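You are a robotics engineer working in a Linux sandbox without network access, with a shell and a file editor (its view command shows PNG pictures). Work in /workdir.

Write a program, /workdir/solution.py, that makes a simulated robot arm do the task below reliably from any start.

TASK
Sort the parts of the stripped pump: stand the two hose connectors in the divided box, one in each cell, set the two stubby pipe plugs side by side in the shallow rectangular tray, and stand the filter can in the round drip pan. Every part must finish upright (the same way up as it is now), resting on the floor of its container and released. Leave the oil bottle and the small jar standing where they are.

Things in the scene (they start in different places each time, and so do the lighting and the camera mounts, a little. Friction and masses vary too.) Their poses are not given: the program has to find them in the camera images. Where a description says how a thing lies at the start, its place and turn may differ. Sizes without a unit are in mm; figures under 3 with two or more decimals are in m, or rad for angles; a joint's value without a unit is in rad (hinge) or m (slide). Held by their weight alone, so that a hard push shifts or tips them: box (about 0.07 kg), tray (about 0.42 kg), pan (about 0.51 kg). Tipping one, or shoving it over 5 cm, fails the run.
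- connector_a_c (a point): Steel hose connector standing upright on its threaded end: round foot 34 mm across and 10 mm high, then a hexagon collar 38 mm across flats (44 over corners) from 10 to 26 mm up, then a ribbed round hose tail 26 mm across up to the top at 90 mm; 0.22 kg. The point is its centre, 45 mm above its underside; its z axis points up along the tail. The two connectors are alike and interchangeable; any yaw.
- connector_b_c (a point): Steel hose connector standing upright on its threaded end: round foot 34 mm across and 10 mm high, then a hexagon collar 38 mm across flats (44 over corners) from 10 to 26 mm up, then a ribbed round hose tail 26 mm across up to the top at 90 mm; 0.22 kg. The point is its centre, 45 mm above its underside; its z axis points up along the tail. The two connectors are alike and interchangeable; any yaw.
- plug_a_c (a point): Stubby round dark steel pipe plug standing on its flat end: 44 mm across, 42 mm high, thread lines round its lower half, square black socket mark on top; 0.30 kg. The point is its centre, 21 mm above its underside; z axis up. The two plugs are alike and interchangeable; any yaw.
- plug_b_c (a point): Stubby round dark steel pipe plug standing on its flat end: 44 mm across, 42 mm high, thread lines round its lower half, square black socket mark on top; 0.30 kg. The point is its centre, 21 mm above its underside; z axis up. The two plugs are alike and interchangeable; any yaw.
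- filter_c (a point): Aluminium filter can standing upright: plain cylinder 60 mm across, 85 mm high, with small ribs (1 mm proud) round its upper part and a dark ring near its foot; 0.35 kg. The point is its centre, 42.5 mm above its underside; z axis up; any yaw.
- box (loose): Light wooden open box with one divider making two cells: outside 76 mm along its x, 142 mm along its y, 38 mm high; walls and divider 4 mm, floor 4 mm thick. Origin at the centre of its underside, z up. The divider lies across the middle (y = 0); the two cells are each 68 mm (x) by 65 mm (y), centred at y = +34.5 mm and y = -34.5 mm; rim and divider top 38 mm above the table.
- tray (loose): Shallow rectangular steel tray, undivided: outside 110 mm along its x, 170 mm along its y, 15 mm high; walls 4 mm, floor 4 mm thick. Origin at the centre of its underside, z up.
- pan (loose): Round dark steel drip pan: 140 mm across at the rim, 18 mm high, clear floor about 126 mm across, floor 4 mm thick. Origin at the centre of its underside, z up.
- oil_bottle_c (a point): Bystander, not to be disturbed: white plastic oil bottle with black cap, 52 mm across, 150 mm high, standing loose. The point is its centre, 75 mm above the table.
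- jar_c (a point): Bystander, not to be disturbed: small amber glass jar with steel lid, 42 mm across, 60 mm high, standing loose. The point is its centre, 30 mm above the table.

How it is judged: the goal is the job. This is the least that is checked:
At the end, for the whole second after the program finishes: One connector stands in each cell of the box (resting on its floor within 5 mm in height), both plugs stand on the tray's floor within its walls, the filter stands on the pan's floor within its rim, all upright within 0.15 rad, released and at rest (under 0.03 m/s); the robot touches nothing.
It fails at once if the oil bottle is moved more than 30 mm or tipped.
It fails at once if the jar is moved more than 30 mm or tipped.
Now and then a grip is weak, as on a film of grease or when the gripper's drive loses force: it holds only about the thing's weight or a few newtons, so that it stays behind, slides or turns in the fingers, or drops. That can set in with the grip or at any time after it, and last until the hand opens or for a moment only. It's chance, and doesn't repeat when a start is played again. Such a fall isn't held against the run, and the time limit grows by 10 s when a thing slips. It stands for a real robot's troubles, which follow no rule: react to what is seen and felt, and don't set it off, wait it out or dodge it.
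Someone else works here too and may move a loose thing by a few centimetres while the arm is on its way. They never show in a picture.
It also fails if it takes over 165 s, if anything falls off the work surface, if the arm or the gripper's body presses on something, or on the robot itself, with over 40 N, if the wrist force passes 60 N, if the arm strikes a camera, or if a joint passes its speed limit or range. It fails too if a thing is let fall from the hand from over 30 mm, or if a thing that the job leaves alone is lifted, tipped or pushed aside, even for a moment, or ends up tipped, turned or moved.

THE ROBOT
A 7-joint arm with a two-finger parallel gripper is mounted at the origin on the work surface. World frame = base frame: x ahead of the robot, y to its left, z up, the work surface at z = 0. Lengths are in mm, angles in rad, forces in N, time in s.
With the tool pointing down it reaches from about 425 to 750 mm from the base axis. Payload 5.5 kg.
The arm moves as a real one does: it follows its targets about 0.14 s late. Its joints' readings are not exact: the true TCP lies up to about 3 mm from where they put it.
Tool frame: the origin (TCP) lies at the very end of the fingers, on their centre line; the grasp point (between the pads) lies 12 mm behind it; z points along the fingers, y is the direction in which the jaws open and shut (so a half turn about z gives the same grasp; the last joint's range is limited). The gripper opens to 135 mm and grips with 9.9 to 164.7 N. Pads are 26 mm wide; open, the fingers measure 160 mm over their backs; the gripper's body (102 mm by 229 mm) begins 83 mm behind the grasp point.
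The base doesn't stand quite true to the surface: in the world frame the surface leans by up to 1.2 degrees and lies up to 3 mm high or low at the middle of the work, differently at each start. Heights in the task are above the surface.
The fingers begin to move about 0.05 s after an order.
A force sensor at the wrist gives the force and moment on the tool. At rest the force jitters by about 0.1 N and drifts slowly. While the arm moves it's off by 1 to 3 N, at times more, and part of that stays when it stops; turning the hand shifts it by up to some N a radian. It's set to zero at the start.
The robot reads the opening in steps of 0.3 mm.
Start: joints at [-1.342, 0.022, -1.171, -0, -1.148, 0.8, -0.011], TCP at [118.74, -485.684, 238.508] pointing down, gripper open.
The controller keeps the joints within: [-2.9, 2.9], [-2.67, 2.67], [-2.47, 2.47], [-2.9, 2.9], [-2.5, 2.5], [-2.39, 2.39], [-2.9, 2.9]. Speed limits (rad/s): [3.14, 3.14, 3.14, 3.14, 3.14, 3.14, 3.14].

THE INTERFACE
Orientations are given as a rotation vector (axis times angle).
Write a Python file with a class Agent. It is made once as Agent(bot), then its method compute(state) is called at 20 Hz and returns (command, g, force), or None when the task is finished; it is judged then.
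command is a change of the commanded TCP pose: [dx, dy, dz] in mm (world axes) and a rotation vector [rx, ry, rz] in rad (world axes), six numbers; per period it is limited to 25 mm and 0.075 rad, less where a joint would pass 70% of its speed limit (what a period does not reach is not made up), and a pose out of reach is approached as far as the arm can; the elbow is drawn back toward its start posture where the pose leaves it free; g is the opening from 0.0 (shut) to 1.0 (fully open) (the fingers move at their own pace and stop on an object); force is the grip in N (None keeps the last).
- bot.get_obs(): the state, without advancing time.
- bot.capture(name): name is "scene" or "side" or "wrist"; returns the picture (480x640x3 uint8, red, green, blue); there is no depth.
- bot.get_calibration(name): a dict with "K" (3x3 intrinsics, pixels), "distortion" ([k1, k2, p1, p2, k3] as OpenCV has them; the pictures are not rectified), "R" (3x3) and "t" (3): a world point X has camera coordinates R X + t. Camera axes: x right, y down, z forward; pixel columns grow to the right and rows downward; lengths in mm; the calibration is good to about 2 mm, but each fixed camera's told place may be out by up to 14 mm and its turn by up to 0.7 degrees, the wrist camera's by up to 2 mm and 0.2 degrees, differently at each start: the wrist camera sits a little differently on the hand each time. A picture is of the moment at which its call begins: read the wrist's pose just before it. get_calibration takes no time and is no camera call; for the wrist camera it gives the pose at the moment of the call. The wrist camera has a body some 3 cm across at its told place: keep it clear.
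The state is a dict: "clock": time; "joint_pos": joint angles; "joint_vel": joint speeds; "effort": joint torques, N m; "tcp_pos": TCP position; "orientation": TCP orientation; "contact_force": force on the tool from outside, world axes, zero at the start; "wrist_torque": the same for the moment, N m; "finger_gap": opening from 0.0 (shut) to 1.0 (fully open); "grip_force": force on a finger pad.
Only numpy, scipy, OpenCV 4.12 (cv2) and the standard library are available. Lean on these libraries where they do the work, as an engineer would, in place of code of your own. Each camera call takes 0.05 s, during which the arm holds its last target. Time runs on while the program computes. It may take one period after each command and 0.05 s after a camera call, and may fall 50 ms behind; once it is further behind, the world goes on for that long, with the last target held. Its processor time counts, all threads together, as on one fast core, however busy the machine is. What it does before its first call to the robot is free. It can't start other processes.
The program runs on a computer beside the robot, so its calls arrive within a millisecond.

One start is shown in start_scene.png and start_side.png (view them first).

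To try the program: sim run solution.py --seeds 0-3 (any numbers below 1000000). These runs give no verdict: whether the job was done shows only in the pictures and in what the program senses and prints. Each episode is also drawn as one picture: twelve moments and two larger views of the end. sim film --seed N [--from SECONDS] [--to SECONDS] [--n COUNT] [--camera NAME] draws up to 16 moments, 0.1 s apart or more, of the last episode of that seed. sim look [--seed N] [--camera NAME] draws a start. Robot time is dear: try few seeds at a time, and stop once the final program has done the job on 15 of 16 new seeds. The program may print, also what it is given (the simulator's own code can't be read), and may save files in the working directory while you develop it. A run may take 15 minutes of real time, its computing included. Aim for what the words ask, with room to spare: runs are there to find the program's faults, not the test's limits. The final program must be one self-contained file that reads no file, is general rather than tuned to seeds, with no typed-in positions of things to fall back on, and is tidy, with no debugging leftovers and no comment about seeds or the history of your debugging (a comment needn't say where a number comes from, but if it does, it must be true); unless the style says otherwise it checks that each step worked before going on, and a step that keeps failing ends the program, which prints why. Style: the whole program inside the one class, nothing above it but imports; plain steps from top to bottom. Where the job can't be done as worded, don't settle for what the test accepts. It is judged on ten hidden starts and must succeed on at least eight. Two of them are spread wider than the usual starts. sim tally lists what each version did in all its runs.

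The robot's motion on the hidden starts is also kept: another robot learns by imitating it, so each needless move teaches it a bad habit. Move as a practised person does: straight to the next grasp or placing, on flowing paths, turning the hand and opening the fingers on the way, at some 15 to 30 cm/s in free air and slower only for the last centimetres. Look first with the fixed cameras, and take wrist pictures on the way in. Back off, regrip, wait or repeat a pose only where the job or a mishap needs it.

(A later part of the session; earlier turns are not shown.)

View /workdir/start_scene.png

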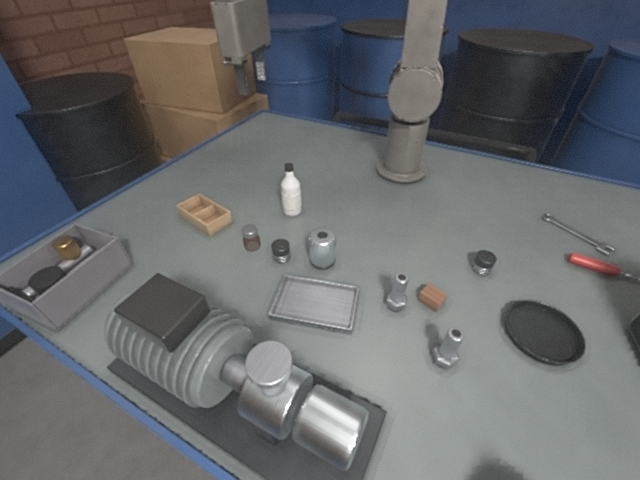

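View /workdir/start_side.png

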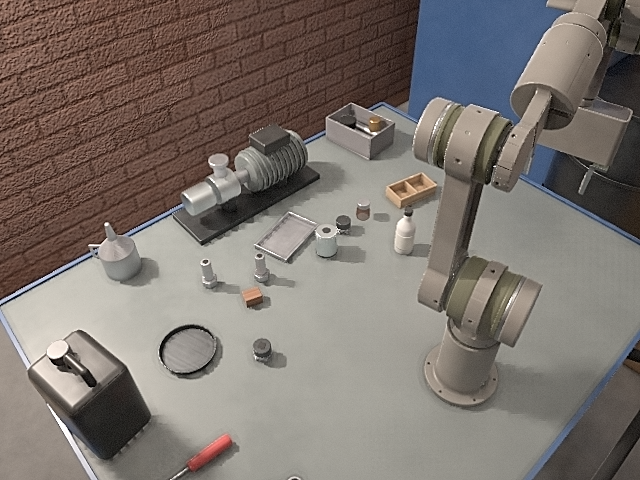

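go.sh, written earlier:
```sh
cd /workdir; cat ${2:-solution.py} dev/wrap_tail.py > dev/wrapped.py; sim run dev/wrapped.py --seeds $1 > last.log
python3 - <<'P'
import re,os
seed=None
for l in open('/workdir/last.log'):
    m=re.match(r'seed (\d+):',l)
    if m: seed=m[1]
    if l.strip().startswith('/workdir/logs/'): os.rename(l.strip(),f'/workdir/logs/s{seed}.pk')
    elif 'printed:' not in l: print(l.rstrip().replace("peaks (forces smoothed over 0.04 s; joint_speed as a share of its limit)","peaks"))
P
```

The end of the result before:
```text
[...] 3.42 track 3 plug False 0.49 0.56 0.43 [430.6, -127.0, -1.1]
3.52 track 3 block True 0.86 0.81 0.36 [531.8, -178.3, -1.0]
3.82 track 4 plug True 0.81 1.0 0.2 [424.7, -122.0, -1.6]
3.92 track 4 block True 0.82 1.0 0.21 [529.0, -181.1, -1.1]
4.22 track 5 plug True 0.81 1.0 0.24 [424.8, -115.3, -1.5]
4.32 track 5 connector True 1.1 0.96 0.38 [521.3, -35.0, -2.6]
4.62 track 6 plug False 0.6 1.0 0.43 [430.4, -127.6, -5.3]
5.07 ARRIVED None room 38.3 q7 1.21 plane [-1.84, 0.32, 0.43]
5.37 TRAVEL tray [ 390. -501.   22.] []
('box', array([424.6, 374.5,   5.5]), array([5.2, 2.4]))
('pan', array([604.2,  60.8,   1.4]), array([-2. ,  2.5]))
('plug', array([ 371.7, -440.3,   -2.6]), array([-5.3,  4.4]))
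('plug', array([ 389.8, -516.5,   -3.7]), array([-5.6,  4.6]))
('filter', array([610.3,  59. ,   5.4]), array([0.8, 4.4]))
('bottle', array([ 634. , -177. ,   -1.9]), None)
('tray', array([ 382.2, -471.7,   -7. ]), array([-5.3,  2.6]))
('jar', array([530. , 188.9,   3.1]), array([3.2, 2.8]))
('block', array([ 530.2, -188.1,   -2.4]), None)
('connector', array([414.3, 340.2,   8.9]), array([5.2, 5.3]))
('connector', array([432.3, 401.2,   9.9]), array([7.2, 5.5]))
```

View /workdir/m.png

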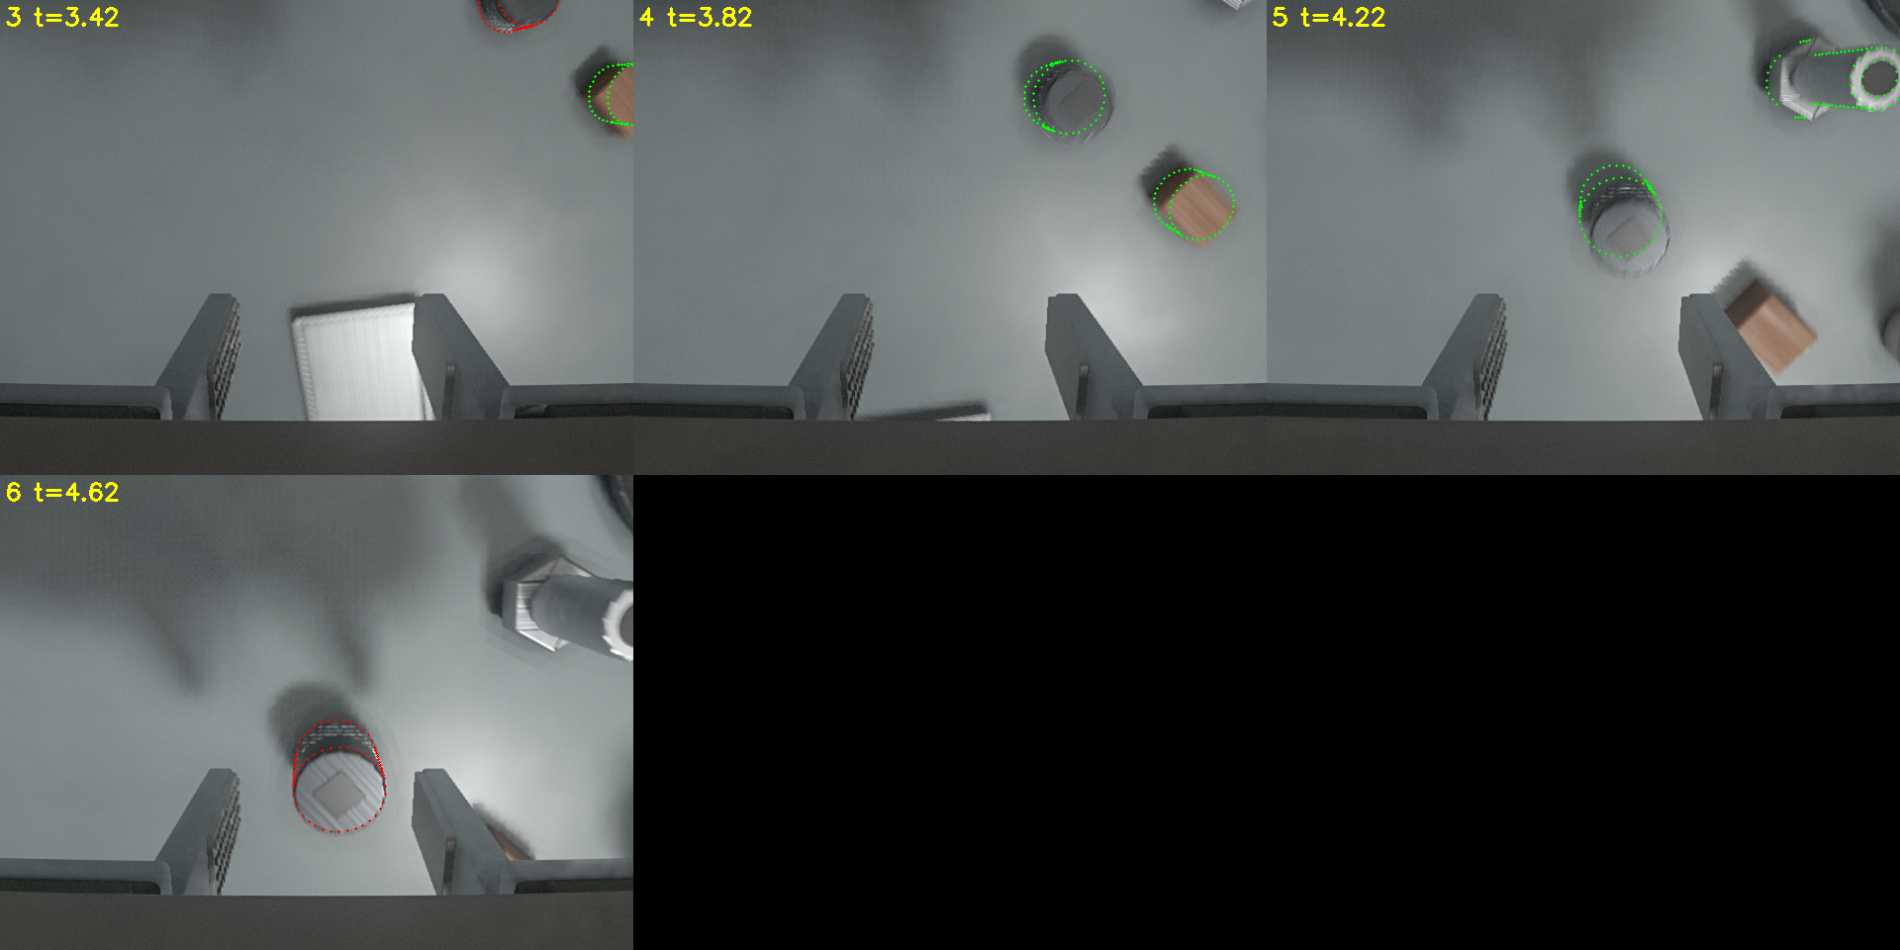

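```bash
cd /workdir && wc -l solution.py && sed -n 1,520p solution.py
```

```bash
cd /workdir && sed -n '521,$p' solution.py
```

```bash
cd /workdir && cat dev/go.sh dev/wrap_tail.py dev/replay.py dev/ed.py dev/show.py; ls dev logs; sim tally
```

```text
1081 solution.py
"""Sorts the parts of a stripped pump into the box, the tray and the pan."""
from collections import deque
from itertools import permutations
from types import SimpleNamespace as Record

import cv2
import numpy as np
from scipy import ndimage
from scipy.optimize import least_squares
from scipy.spatial import KDTree
from scipy.spatial.transform import Rotation


class Agent:
    """Lengths are in mm. The job is the generator do_job, which yields one command a period."""

    # The things to find, the most distinctive first. Round ones have an outline of (radius, height)
    # from foot to top, oblong ones half sizes and a top. bore: radius of the dark hole in the top;
    # rim: how surely the top's outer edge is darker inside (or brighter, if negative); paint: (from
    # height, to height, weights for darkness, amber, wood colour and roughness); usual: the match
    # score of a clear view.
    SHAPES = {
        "box": dict(half=(38, 71), top=38, bars=(-2, 2), paint=[(30, 38, 0, 0, 0.7, 0)], usual=1.2),
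        "pan": dict(outline=[(66, 0), (70, 18)], rim=0.6, usual=1.15),
        "plug": dict(outline=[(21.5, 0), (21.5, 42)], rim=0.4, count=2, usual=1.05,
                     paint=[(26, 38, 0.3, -0.5, 0, -0.2), (4, 18, 0, 0, 0, 0.25)],
                     flank=[(26, 38, 0.1, 0, -0.3, -0.3), (4, 18, 0, 0, 0, 0.3)]),
        "filter": dict(outline=[(29.5, 0), (29.5, 85)], bore=11.3, paint=[(20, 70, 0, -0.4, 0, 0)], usual=0.9,
                       rings=[(29.5, 3), (29.5, 8)], flank=[(4, 7, 0.3, 0, 0, 0.2), (20, 50, -0.2, 0, -0.3, 0)]),
        "bottle": dict(outline=[(26, 0), (26, 92), (22, 106), (11, 121), (11, 133), (12.3, 134), (12.3, 150)],
                       paint=[(134, 150, 0.4, 0, 0, 0), (20, 100, -0.3, -0.2, -0.3, 0)], usual=1.0),
        "tray": dict(half=(55, 85), top=15, rim=-0.6, paint=[(10, 15, 0, 0, -0.5, 0)], usual=0.7),
        "jar": dict(outline=[(20.5, 0), (20.5, 44), (18.5, 49), (18.5, 60)],
                    paint=[(5, 30, 0.1, 0.6, -0.3, 0), (58, 60, 0, -0.4, 0, 0)], usual=0.9),
        "block": dict(outline=[(22, 0), (22, 28)], paint=[(8, 28, 0, 0, 1.0, 0)], usual=1.1),
        "connector": dict(outline=[(17, 0), (17, 10), (20.5, 10), (20.5, 26), (12.5, 26), (12.5, 90)],
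                          bore=7.5, paint=[(10, 80, 0, -0.4, 0, 0)], count=2, usual=1.0,
                          rings=[(20, 10), (20, 26)], flank=[(32, 86, 0, 0, -0.3, 0.35), (2, 26, 0, 0, -0.3, 0.2)]),
    }
    BYSTANDERS = ("bottle", "jar", "block")
    # For each part: its container, its places along the container's y axis, the width gripped, the
    # fingertips' height above its underside, and where along it to grip when it has toppled.
    JOBS = {
        "connector": Record(home="box", places=(-34.5, 34.5), width=26, grip_height=55, waist=55),
        "plug": Record(home="tray", places=(-34, 34), width=44, grip_height=16, waist=21),
        "filter": Record(home="pan", places=(0,), width=60, grip_height=50, waist=42),
    }
    PERIOD, LAG = 0.05, 0.14
    FULL_GAP = 135
    FLOOR = 4                  # thickness of the containers' floors
    PLAY = 26                  # how much wider than the part the fingers open
    GRIP = 28                  # N
    SPEED, CLIMB, LANDING, ACCEL = 250, 200, 18, 800
    TURN_SPEED, TURN_ACCEL = 1.0, 4.0
    MARGIN = 25                # kept from other things on the way
    TRIES = 6                  # grips per part
    WEAK, LOST, UNSEEN = "the grip went weak", "it slipped out of the fingers", "the goal is not where it was"

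    def __init__(self, bot):
        cv2.setNumThreads(1)
        self.bot = bot
        self.shapes = {kind: self.make_shape(kind, **spec) for kind, spec in self.SHAPES.items()}
        self.things = []
        self.plane = np.zeros(3)           # bench height = plane @ (1, x - 550, y)
        self.felt_slopes = []
        self.held = None
        self.gap = self.FULL_GAP
        self.script = self.do_job()

    def compute(self, state):
        self.state = state
        try:
            return next(self.script, None)
        except RuntimeError as why:
            print(f"Stopped at {state['clock']:.1f} s: {why}")
            return None

    # ------------------------------------------------------------------ the job

    def do_job(self):
        self.survey()
        self.start_motion()
        while (step := self.plan_next()) is not None:
            part, place = step
            part.tries += 1
            if part.tries > self.TRIES:
                raise RuntimeError(f"the {part.shape.kind} could not be put away in {self.TRIES} tries")
            if self.is_upright(part):
                trouble = yield from self.pick(part)
                trouble = trouble or (yield from self.put(part, place))
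            else:
                trouble = yield from self.turn_over(part)
            if trouble:
                print(f"{self.state['clock']:.1f} s, {part.shape.kind}: {trouble}")
                yield from self.recover(part)
        yield from self.halt()
        print(f"All five parts are put away after {self.state['clock']:.1f} s.")

    def plan_next(self):
        """The first (part, place) of the order with the shortest way, or None when all are done."""
        parts = [t for t in self.things if t.shape.kind in self.JOBS]
        best = (np.inf, None)
        for order in permutations([part for part in parts if part.place is None]):
            taken = [(part.shape.kind, part.place) for part in parts]
            at, way, steps = self.pose[:2], 0, []
            for part in order:
                kind = part.shape.kind
                place = max((p for p in self.JOBS[kind].places if (kind, p) not in taken),
                            key=lambda p: np.linalg.norm(self.spot(kind, p)[:2] - part.pos[:2]))
                spot = self.spot(kind, place)[:2]
                way += np.linalg.norm(part.pos[:2] - at) + np.linalg.norm(spot - part.pos[:2])
                at = spot
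                taken.append((kind, place))
                steps.append((part, place))
            if steps and way < best[0] and steps[0][0].tries == max(part.tries for part in order):
                best = (way, steps[0])
        return best[1]

    def home_of(self, kind):
        return next(t for t in self.things if t.shape.kind == self.JOBS[kind].home)

    def spot(self, kind, place):
        home = self.home_of(kind)
        return home.pos + home.turn @ (0, place, self.FLOOR)

    @staticmethod
    def is_upright(part):
        return part.turn[2, 2] > 0.98

    def is_home(self, part, place):
        return self.is_upright(part) and np.linalg.norm(part.pos[:2] - self.spot(part.shape.kind, place)[:2]) < 14

    # Each of the following steps returns what went wrong, or None.

    def pick(self, part):
        """Go to a standing part and grip it."""
        job = self.JOBS[part.shape.kind]
        self.gap = job.width + self.PLAY
        trouble = yield from self.travel(lambda: part.pos + (0, 0, job.grip_height), part)
        return trouble or (yield from self.grip(part))

    def put(self, part, place):
        """Carry the held part to its place, let go and see that it stands there."""
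        kind, home = part.shape.kind, self.home_of(part.shape.kind)
        start = np.r_[part.pos[:2], self.state["tcp_pos"][2] - part.lift]

        def over_place():
            return self.spot(kind, place) + (0, 0, self.hang() + 4)

        trouble = yield from self.travel(over_place, home)
        if trouble == self.UNSEEN:
            view = yield from self.look_down(np.hypot(*home.pos[:2]) + 70, np.arctan2(home.pos[1], home.pos[0]), 240, home)
            if not self.track(view, home, reach=150):
                raise RuntimeError(f"the {home.shape.kind} is nowhere to be seen")
            trouble = yield from self.travel(over_place, home)
        trouble = trouble or (yield from self.land())
        if trouble:
            return trouble
        if self.held.touched and not self.held.slid:
            self.felt_slopes.append(self.state["tcp_pos"] - (0, 0, self.FLOOR) - start)
        yield from self.let_go()
        yield from self.rise(part.pos[2] + part.shape.top + 5)
        if not self.track(self.take_picture("wrist"), part, reach=20):
            return "it does not stand where it was set down"
        if not self.is_home(part, place):
            return "it stands beside its place"
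        part.place = place
        return None

    def turn_over(self, part):
        """Grip a toppled part with the hand leaning toward its top, swing it up and set it on the bench.

        A part on its head is laid down first; one with no room for a leaning hand is first moved.
        """
        job = self.JOBS[part.shape.kind]
        self.gap = job.width + self.PLAY + 8
        axis = part.turn[:, 2]
        lean, heading = np.arccos(np.clip(axis[2], -1, 1)), np.arctan2(axis[1], axis[0])
        # The options: yaw, tilt at the grip, swing, and a cost for not standing the part up.
        if lean > 2.4:
            options = [(yaw, np.pi / 4, np.pi / 2, 0) for yaw in np.arange(16) * np.pi / 8]
        else:
            swings = [(lean / 2, lean, 0), (lean / 2 - np.pi / 4, lean - np.pi / 2, 4)]
            if part.shape.top > 60:
                swings.append((lean - 1.05, lean, 0.5))
            options = [(heading + half_turn, sign * tilt, sign * swing, cost)
                       for half_turn, sign in ((0, 1), (np.pi, -1)) for tilt, swing, cost in swings]

        def fingertips(yaw, tilt):
            tip = part.pos + job.waist * part.turn[:, 2] + self.hand_frame(yaw, tilt).apply((0, 0, 7))
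            tip[2] = max(tip[2], self.support(tip) + 5 + 14 * abs(np.sin(tilt)))
            return tip

        poses = np.array([np.r_[fingertips(yaw, tilt), self.nearest_yaw(yaw, part.pos), tilt] for yaw, tilt, *_ in options])
        room = self.room(poses, part, self.gap)
        best = np.argmin(self.strain(poses) + 0.01 * np.maximum(25 - room, 0) ** 2 + np.array(options)[:, 3]
                         + 0.3 * np.abs(poses[:, 3] - self.pose[3]))
        self.turn_note = np.c_[options, room, self.strain(poses)].round(1).tolist()
        yaw, tilt, swing = *poses[best, 3:], options[best][2]
        if room[best] < -5:
            raise RuntimeError(f"there is no room to grip the toppled {part.shape.kind}")
        trouble = yield from self.travel(lambda: fingertips(yaw, tilt), part, (yaw, tilt))
        trouble = trouble or (yield from self.grip(part))
        if trouble:
            return trouble
        yield from self.rise(self.pose[2] + 35)
        # A part that is left lying must have room for the leaning hand that comes next.
        top_ahead = np.sign(self.held.turn[0, 2] * np.cos(tilt - swing) - self.held.turn[2, 2] * np.sin(tilt - swing))
        next_tilt = tilt - swing if abs(abs(swing) - lean) < 0.1 else top_ahead * np.pi / 4
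        trouble = yield from self.set_aside(tilt - swing, 40, next_tilt)
        if not trouble:
            yield from self.rise(self.top_of(part) + 10)
        return trouble

    def set_aside(self, tilt, wanted_room, next_tilt=None):
        """Set the held part down on the nearest free patch of bench; given a next_tilt, turn it to leave room for that."""
        around = self.pose[:2] + 20 * np.mgrid[-16:17, -16:17].reshape(2, -1).T
        around = around[(np.abs(np.hypot(*around.T) - 565) < 140) & (np.abs(np.arctan2(around[:, 1], around[:, 0])) < 0.95)]
        around = around[np.argsort(np.linalg.norm(around - self.pose[:2], axis=1))]
        hang, gap = self.hang(tilt), self.held.width + self.PLAY
        best, least = None, np.inf
        for xy in np.vstack([self.pose[:2], around]):
            way = np.linalg.norm(xy - self.pose[:2]) / 100
            if way >= least:
                break
            yaws = self.pose[3:4] if next_tilt is None else self.easy_yaw(xy) + np.arange(-2, 2.1, 0.5)
            poses = np.array([(*xy, self.bench_height(xy) + hang, yaw, tilt) for yaw in yaws])
            room, cost = self.room(poses, None, gap), way + 0.2 * np.abs(yaws - self.pose[3])
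            if next_tilt is not None:
                leaning = np.c_[poses[:, :4], np.full(len(yaws), next_tilt)]
                room, cost = np.minimum(room, self.room(leaning, None, gap)), cost + self.strain(leaning)
            cost += 15 * np.maximum(1 - room / wanted_room, 0) ** 2
            if cost.min() < least:
                best, least = poses[cost.argmin()], cost.min()
        self.held.wary = False
        trouble = yield from self.travel(lambda: np.r_[best[:2], self.bench_height(best) + self.hang(tilt) + 4], None, best[3:])
        trouble = trouble or (yield from self.land())
        if not trouble:
            yield from self.let_go()
        return trouble

    def recover(self, part):
        """After a mishap: set down what is still held, and find the part again."""
        if self.held and not self.is_lost():
            if self.push()[2] > 5:
                yield from self.rise(self.pose[2] + 10)
            trouble = yield from self.set_aside(self.pose[4], 12)
            if trouble and trouble != self.LOST:
                raise RuntimeError(f"the {part.shape.kind} cannot be set down: {trouble}")
            if not trouble and self.track(self.take_picture("wrist"), part, reach=15):
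                return
        if self.held:
            part.pos[:2] = self.held.last_at
            self.held = None
        self.gap = self.JOBS[part.shape.kind].width + self.PLAY
        yield from self.rise(self.pose[2] + 10)
        yield from self.halt()
        if self.is_upright(part) and self.track(self.take_picture("wrist"), part, reach=25, sure=1.2):
            return
        yield from self.search(part)

    def search(self, part):
        """Look down from above for a part that may lie anyhow: near its last place first, then along the bench."""
        angle = np.arctan2(part.pos[1], part.pos[0])
        along_bench = [(620, a) for a in sorted(np.arange(-0.8, 0.81, 0.32), key=lambda a: abs(a - angle))]
        self.gap = self.FULL_GAP
        for radius, angle in [(np.hypot(*part.pos[:2]), angle)] + along_bench:
            view = yield from self.look_down(radius, angle, 240, part)
            fits = self.likely_rests(view, part)
            if not fits or fits[0].merit < 0.95:
                continue
            # A second picture, nearer and at a slant, tells leaning from standing and top from foot.
            x, y = (fits[0].pos + fits[0].turn[:, 2] * part.shape.top / 2)[:2]
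            view = yield from self.look_down(np.hypot(x, y), np.arctan2(y, x) - np.copysign(130, y) / np.hypot(x, y), 190, part)
            if self.settle_on(part, fits, view):
                taken = [t.place for t in self.things if t.shape is part.shape]
                part.place = next((p for p in self.JOBS[part.shape.kind].places if p not in taken and self.is_home(part, p)), None)
                return
        raise RuntimeError(f"the {part.shape.kind} is nowhere to be seen")

    def look_down(self, radius, angle, height, missing):
        """A still wrist picture from over a place; what else it shows is brought up to date."""
        over = np.r_[np.clip(radius, 450, 690) * np.array([np.cos(angle), np.sin(angle)]), height]
        attitude = (self.easy_yaw(over), 0)
        while self.room(np.r_[over, attitude][None], None, self.gap)[0] < 30 and over[2] < 260:
            over[2] += 20
        if trouble := (yield from self.travel(lambda: over, None, attitude)):
            raise RuntimeError(f"while looking for the {missing.shape.kind}, {trouble}")
        view = self.take_picture("wrist")
        for thing in self.things:
            if thing is not missing and self.in_sight(view, thing):
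                found = self.track(view, thing)
                if thing.place is not None and not (found and self.is_home(thing, thing.place)):
                    thing.place = None
        return view

    # ------------------------------------------------------------------ the fingers

    def finger_gap(self):
        return self.state["finger_gap"] * self.FULL_GAP

    def grip(self, part):
        self.gap, before = 0, np.inf
        for i in range(40):
            # Easing up a little keeps the settling arm from pressing the part onto the bench.
            yield from self.step([0, 0, 8 * (i < 5), 0, 0])
            if abs(before - self.finger_gap()) < 0.4 and (self.state["grip_force"] > 3 or self.finger_gap() < 2):
                break
            before = self.finger_gap()
        if abs(self.finger_gap() - self.JOBS[part.shape.kind].width) > 5:
            return f"the fingers closed to {self.finger_gap():.0f} mm, not on it"
        frame = self.hand_frame(*self.pose[3:]).as_matrix()
        foot = (part.pos - self.state["tcp_pos"]) @ frame * (1, 0, 1)
        self.held = Record(part=part, width=self.finger_gap(), foot=foot, turn=frame.T @ part.turn,
                           slid=0.0, wary=True, touched=False, last_at=part.pos[:2].copy())
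        return None

    def load_pose(self, tcp, frame):
        """The held part's foot and turn when the hand has this pose."""
        return tcp + frame @ self.held.foot - (0, 0, self.held.slid), frame @ self.held.turn

    def hang(self, tilt=0.0):
        """How far the held part reaches below the fingertips."""
        foot, turn = self.load_pose(np.zeros(3), self.hand_frame(0, tilt).as_matrix())
        return -self.hull(self.held.part.shape, foot, turn)[:, 2].min()

    def is_lost(self):
        return self.finger_gap() < self.held.width - 4

    def is_weak(self):
        return self.state["grip_force"] < 0.6 * self.GRIP

    def land(self):
        """Lower the held part until the wrist feels it touch, or until it must be down: a weak grip gives way unfelt."""
        lowest = self.support(self.pose) + 5 + 14 * abs(np.sin(self.pose[4]))
        lowest = max(lowest, self.pose[2] - (9 if self.is_weak() else 18))
        while self.pose[2] > lowest and self.state["contact_force"][2] < self.free_force + 5:
            if self.is_lost():
                return self.LOST
            yield from self.step([0, 0, -self.LANDING, 0, 0])
        self.held.touched = self.pose[2] > lowest
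        self.velocity[:], self.pose[2] = 0, self.state["tcp_pos"][2] + 0.3
        return None

    def let_go(self):
        part, self.gap = self.held.part, self.held.width + self.PLAY
        part.pos, part.turn = self.load_pose(self.state["tcp_pos"], self.hand_frame(*self.pose[3:]).as_matrix())
        part.fits = []
        if self.is_upright(part):
            part.turn, part.pos[2] = np.eye(3), self.support(part.pos)
        part.lift = part.pos[2] - self.bench_height(part.pos)
        self.held = None
        for _ in range(40):
            yield from self.step(np.zeros(5))
            if self.finger_gap() > self.gap - 0.6 * self.PLAY:
                return
        raise RuntimeError("the fingers do not open")

    # ------------------------------------------------------------------ moving

    def start_motion(self):
        """The pose is (x, y, z, yaw, tilt): the hand points down, tilted about the jaws' axis."""
        self.state = self.bot.get_obs()
        frame = Rotation.from_rotvec(self.state["orientation"])
        yaw = np.arctan2(*frame.as_matrix()[1::-1, 0])
        self.pose = np.r_[self.state["tcp_pos"], yaw, 0.0]
        self.velocity = np.zeros(5)
        self.wrist_zero = yaw - self.state["joint_pos"][0] + self.state["joint_pos"][6]
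        self.clock = self.state["clock"] - self.PERIOD
        self.sent = deque([Record(time=self.clock, pos=self.pose[:3].copy(), frame=frame)], maxlen=8)
        self.forces = deque([self.state["contact_force"]], maxlen=10)
        self.last_look, self.view, self.unchecked = -np.inf, None, []

    @staticmethod
    def hand_frame(yaw, tilt):
        return Rotation.from_euler("ZYX", [yaw, tilt, np.pi])

    def step(self, wish, lead=0.0):
        """One period toward a wished velocity, within the acceleration limits."""
        now = self.bot.get_obs()["clock"]
        dt = np.clip(now - self.clock, self.PERIOD, 2 * self.PERIOD) if now - self.clock < 4 * self.PERIOD else self.PERIOD
        self.clock = now
        change = np.asarray(wish, float) - self.velocity
        for axes, limit in ((np.s_[:2], self.ACCEL), (np.s_[2:3], self.ACCEL), (np.s_[3:], self.TURN_ACCEL)):
            self.velocity[axes] += change[axes] * min(1, 1.3 * limit * dt / max(np.linalg.norm(change[axes]), 1e-9))
        self.pose += self.velocity * dt
        self.make_up_shortfall()
        aim, last = self.pose + self.velocity * lead, self.sent[-1]
        move = aim[:3] - last.pos
        move *= min(1, 24.9 / max(np.linalg.norm(move), 1e-9))
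        turn = (self.hand_frame(*aim[3:]) * last.frame.inv()).as_rotvec()
        turn *= min(1, 0.074 / max(np.linalg.norm(turn), 1e-9))
        self.sent.append(Record(time=now, pos=last.pos + move, frame=Rotation.from_rotvec(turn) * last.frame))
        yield np.r_[move, turn], self.gap / self.FULL_GAP, self.GRIP
        self.forces.append(self.state["contact_force"])
        if self.held and not self.is_lost():
            self.held.last_at = self.state["tcp_pos"][:2]

    def make_up_shortfall(self):
        """The controller drops what it cannot reach; correct the record of sent targets so that it is sent again."""
        then = ([self.sent[0]] + [sent for sent in self.sent if sent.time < self.state["clock"] - self.LAG])[-1]
        error = self.state["tcp_pos"] - then.pos
        twist = Rotation.from_rotvec(self.state["orientation"]) * then.frame.inv()
        slack = 2 + 0.8 * max(np.linalg.norm(sent.pos - then.pos) for sent in self.sent)
        turn_slack = 0.01 + 0.8 * max((sent.frame * then.frame.inv()).magnitude() for sent in self.sent)
        for sent in self.sent:
            if np.linalg.norm(error) > slack and np.linalg.norm(self.push()) < 4:
                sent.pos = sent.pos + error * (1 - slack / np.linalg.norm(error))
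            if twist.magnitude() > turn_slack:
                sent.frame = twist ** (1 - turn_slack / twist.magnitude()) * sent.frame

    def halt(self):
        while np.abs(self.velocity).max() > 1e-6:
            yield from self.step(np.zeros(5))

    @staticmethod
    def braking_speed(distance, accel, end_speed=0.0):
        """The speed from which a distance suffices for a soft stop."""
        soft = 0.1 * accel
        return np.sqrt(2 * accel * abs(distance) + (soft + end_speed) ** 2) - soft

    def push(self):
        """Change of the wrist force against its level of a moment ago."""
        return self.forces[-1] - np.median(list(self.forces)[:6], axis=0)

    def rise(self, height):
        """Start straight up and carry on until the fingertips pass a height."""
        while self.state["tcp_pos"][2] < height and self.pose[2] < height + 29:
            yield from self.step([0, 0, min(self.CLIMB, self.braking_speed(height + 30 - self.pose[2], self.ACCEL)), 0, 0])

    def travel(self, goal_of, target, attitude=None):
        """Flow to a goal over whatever is in the way, while wrist pictures of the target keep correcting it.

        The attitude (yaw, tilt) at the goal is chosen for room unless it is given.
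        """
        began, start = self.clock, self.pose.copy()
        yaw, tilt = attitude if attitude is not None else (self.choose_yaw(goal_of(), target, self.pose[3]), 0)
        look_next, waited, sinking = False, 0, False
        while True:
            if self.held and self.is_lost():
                return self.LOST
            if self.clock - began > 15:
                return "the hand did not get there"
            if look_next:
                self.look(target)
                if attitude is None:
                    yaw = self.choose_yaw(goal_of(), target, yaw)
            elif self.unchecked:
                self.track(self.view, self.unchecked.pop())
            goal = np.r_[goal_of(), yaw, tilt]
            rest = goal - self.pose
            distance, turn = np.linalg.norm(rest[:2]) + 1e-3, np.linalg.norm(rest[3:]) + 1e-5
            off = max(distance + 100 * turn, np.linalg.norm(goal[:2] - self.state["tcp_pos"][:2]) - 5)
            confirmed = attitude is not None or (target.seen_at > max(began, self.last_look - 0.5) and target.seen_from < 60)

            # Feel the grip and the wrist, and see whether this is the end.
            self.free_force = np.median(list(self.forces)[:6], axis=0)[2]
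            if self.held and self.held.wary and self.is_weak() and distance > 60:
                return self.WEAK
            if off < 6 and -18 < rest[2] and self.push()[2] > 6 and self.velocity[2] < 0:
                self.velocity[:], self.pose[2] = 0, self.state["tcp_pos"][2]
                return None
            if np.linalg.norm(self.push()) > 15 and self.clock - began > 0.4:
                self.velocity[:], self.pose[:3] = 0, self.state["tcp_pos"]
                return "the hand met something on the way"
            if off < 2 and abs(rest[2]) < 1 + 3 * bool(self.held) * (rest[2] > 0) and confirmed:
                return None

            # The height: over all that is still in the way, then gliding down; the last piece is straight down.
            way = self.way_to(goal)
            share = np.linspace(0, 1, len(way))
            needed = np.minimum(self.needed_heights(way, start), goal[2] + 12 * np.maximum(off * (1 - share) - 3, 0))
            hover = goal[2] + 15
            if target is not None:
                hover = self.top_of(target) + 15 + (self.hang() if self.held else 0)
            height = max(goal[2], needed.max())
            if off > 15:
                glide = hover + 0.6 * (off - 15)
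                height = max(height, min(glide, max(self.pose[2], hover + (30 if target is not None else 0))))
            if not confirmed:
                height = max(height, hover if look_next or off > 15 or waited else min(hover, self.pose[2]))
                waited += off < 8
                if waited > 25:
                    return self.UNSEEN
            if sinking and self.pose[2] < height < self.pose[2] + 12 and height > goal[2]:
                height, needed = self.pose[2], np.minimum(needed, self.pose[2])
            sinking |= self.velocity[2] < -30

            # Go forward no faster than the climb, the turn and the brakes allow.
            rate = min(min(self.SPEED, self.braking_speed(distance, self.ACCEL)) / distance,
                       min(self.TURN_SPEED, self.braking_speed(turn, self.TURN_ACCEL)) / turn)
            short = needed - self.pose[2]
            if (short > 3).any():
                rate = min(rate, (share[short > 3] / (short[short > 3] / self.CLIMB + 0.15)).min())
            wish = (way[1] - way[0]) / share[1] * rate
            if height > self.pose[2]:
                wish[2] = min(self.CLIMB, self.braking_speed(height - self.pose[2], self.ACCEL))
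            else:
                end_speed = self.LANDING if self.held and height == goal[2] else 0
                wish[2] = -min(self.CLIMB, self.braking_speed(self.pose[2] - height, 0.6 * self.ACCEL, end_speed))
            look_next = self.clock - self.last_look > 0.25 and self.worth_a_look(target) and (self.pose[2] > hover - 12 or not confirmed)
            yield from self.step(wish, lead=self.PERIOD / 2 * look_next)

    def way_to(self, goal):
        """Poses on the straight way to the goal, bowed outward where it would pass too near the base."""
        share = np.linspace(0, 1, 25)[:, None]
        way = self.pose + share * (goal - self.pose)
        radius = np.linalg.norm(way[:, :2], axis=1, keepdims=True)
        inner = min(430, radius[0, 0], radius[-1, 0])
        bulge = np.max((inner - radius[1:-1]) / (4 * share * (1 - share))[1:-1], initial=0)
        way[:, :2] *= 1 + bulge * 4 * share * (1 - share) / radius
        return way

    # ------------------------------------------------------------------ keeping clear

    def top_of(self, thing):
        return self.hull(thing.shape, thing.pos, thing.turn)[:, 2].max()

    def support(self, pos):
        """The height of what a thing stands on at this place: a container's floor or the bench."""
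```

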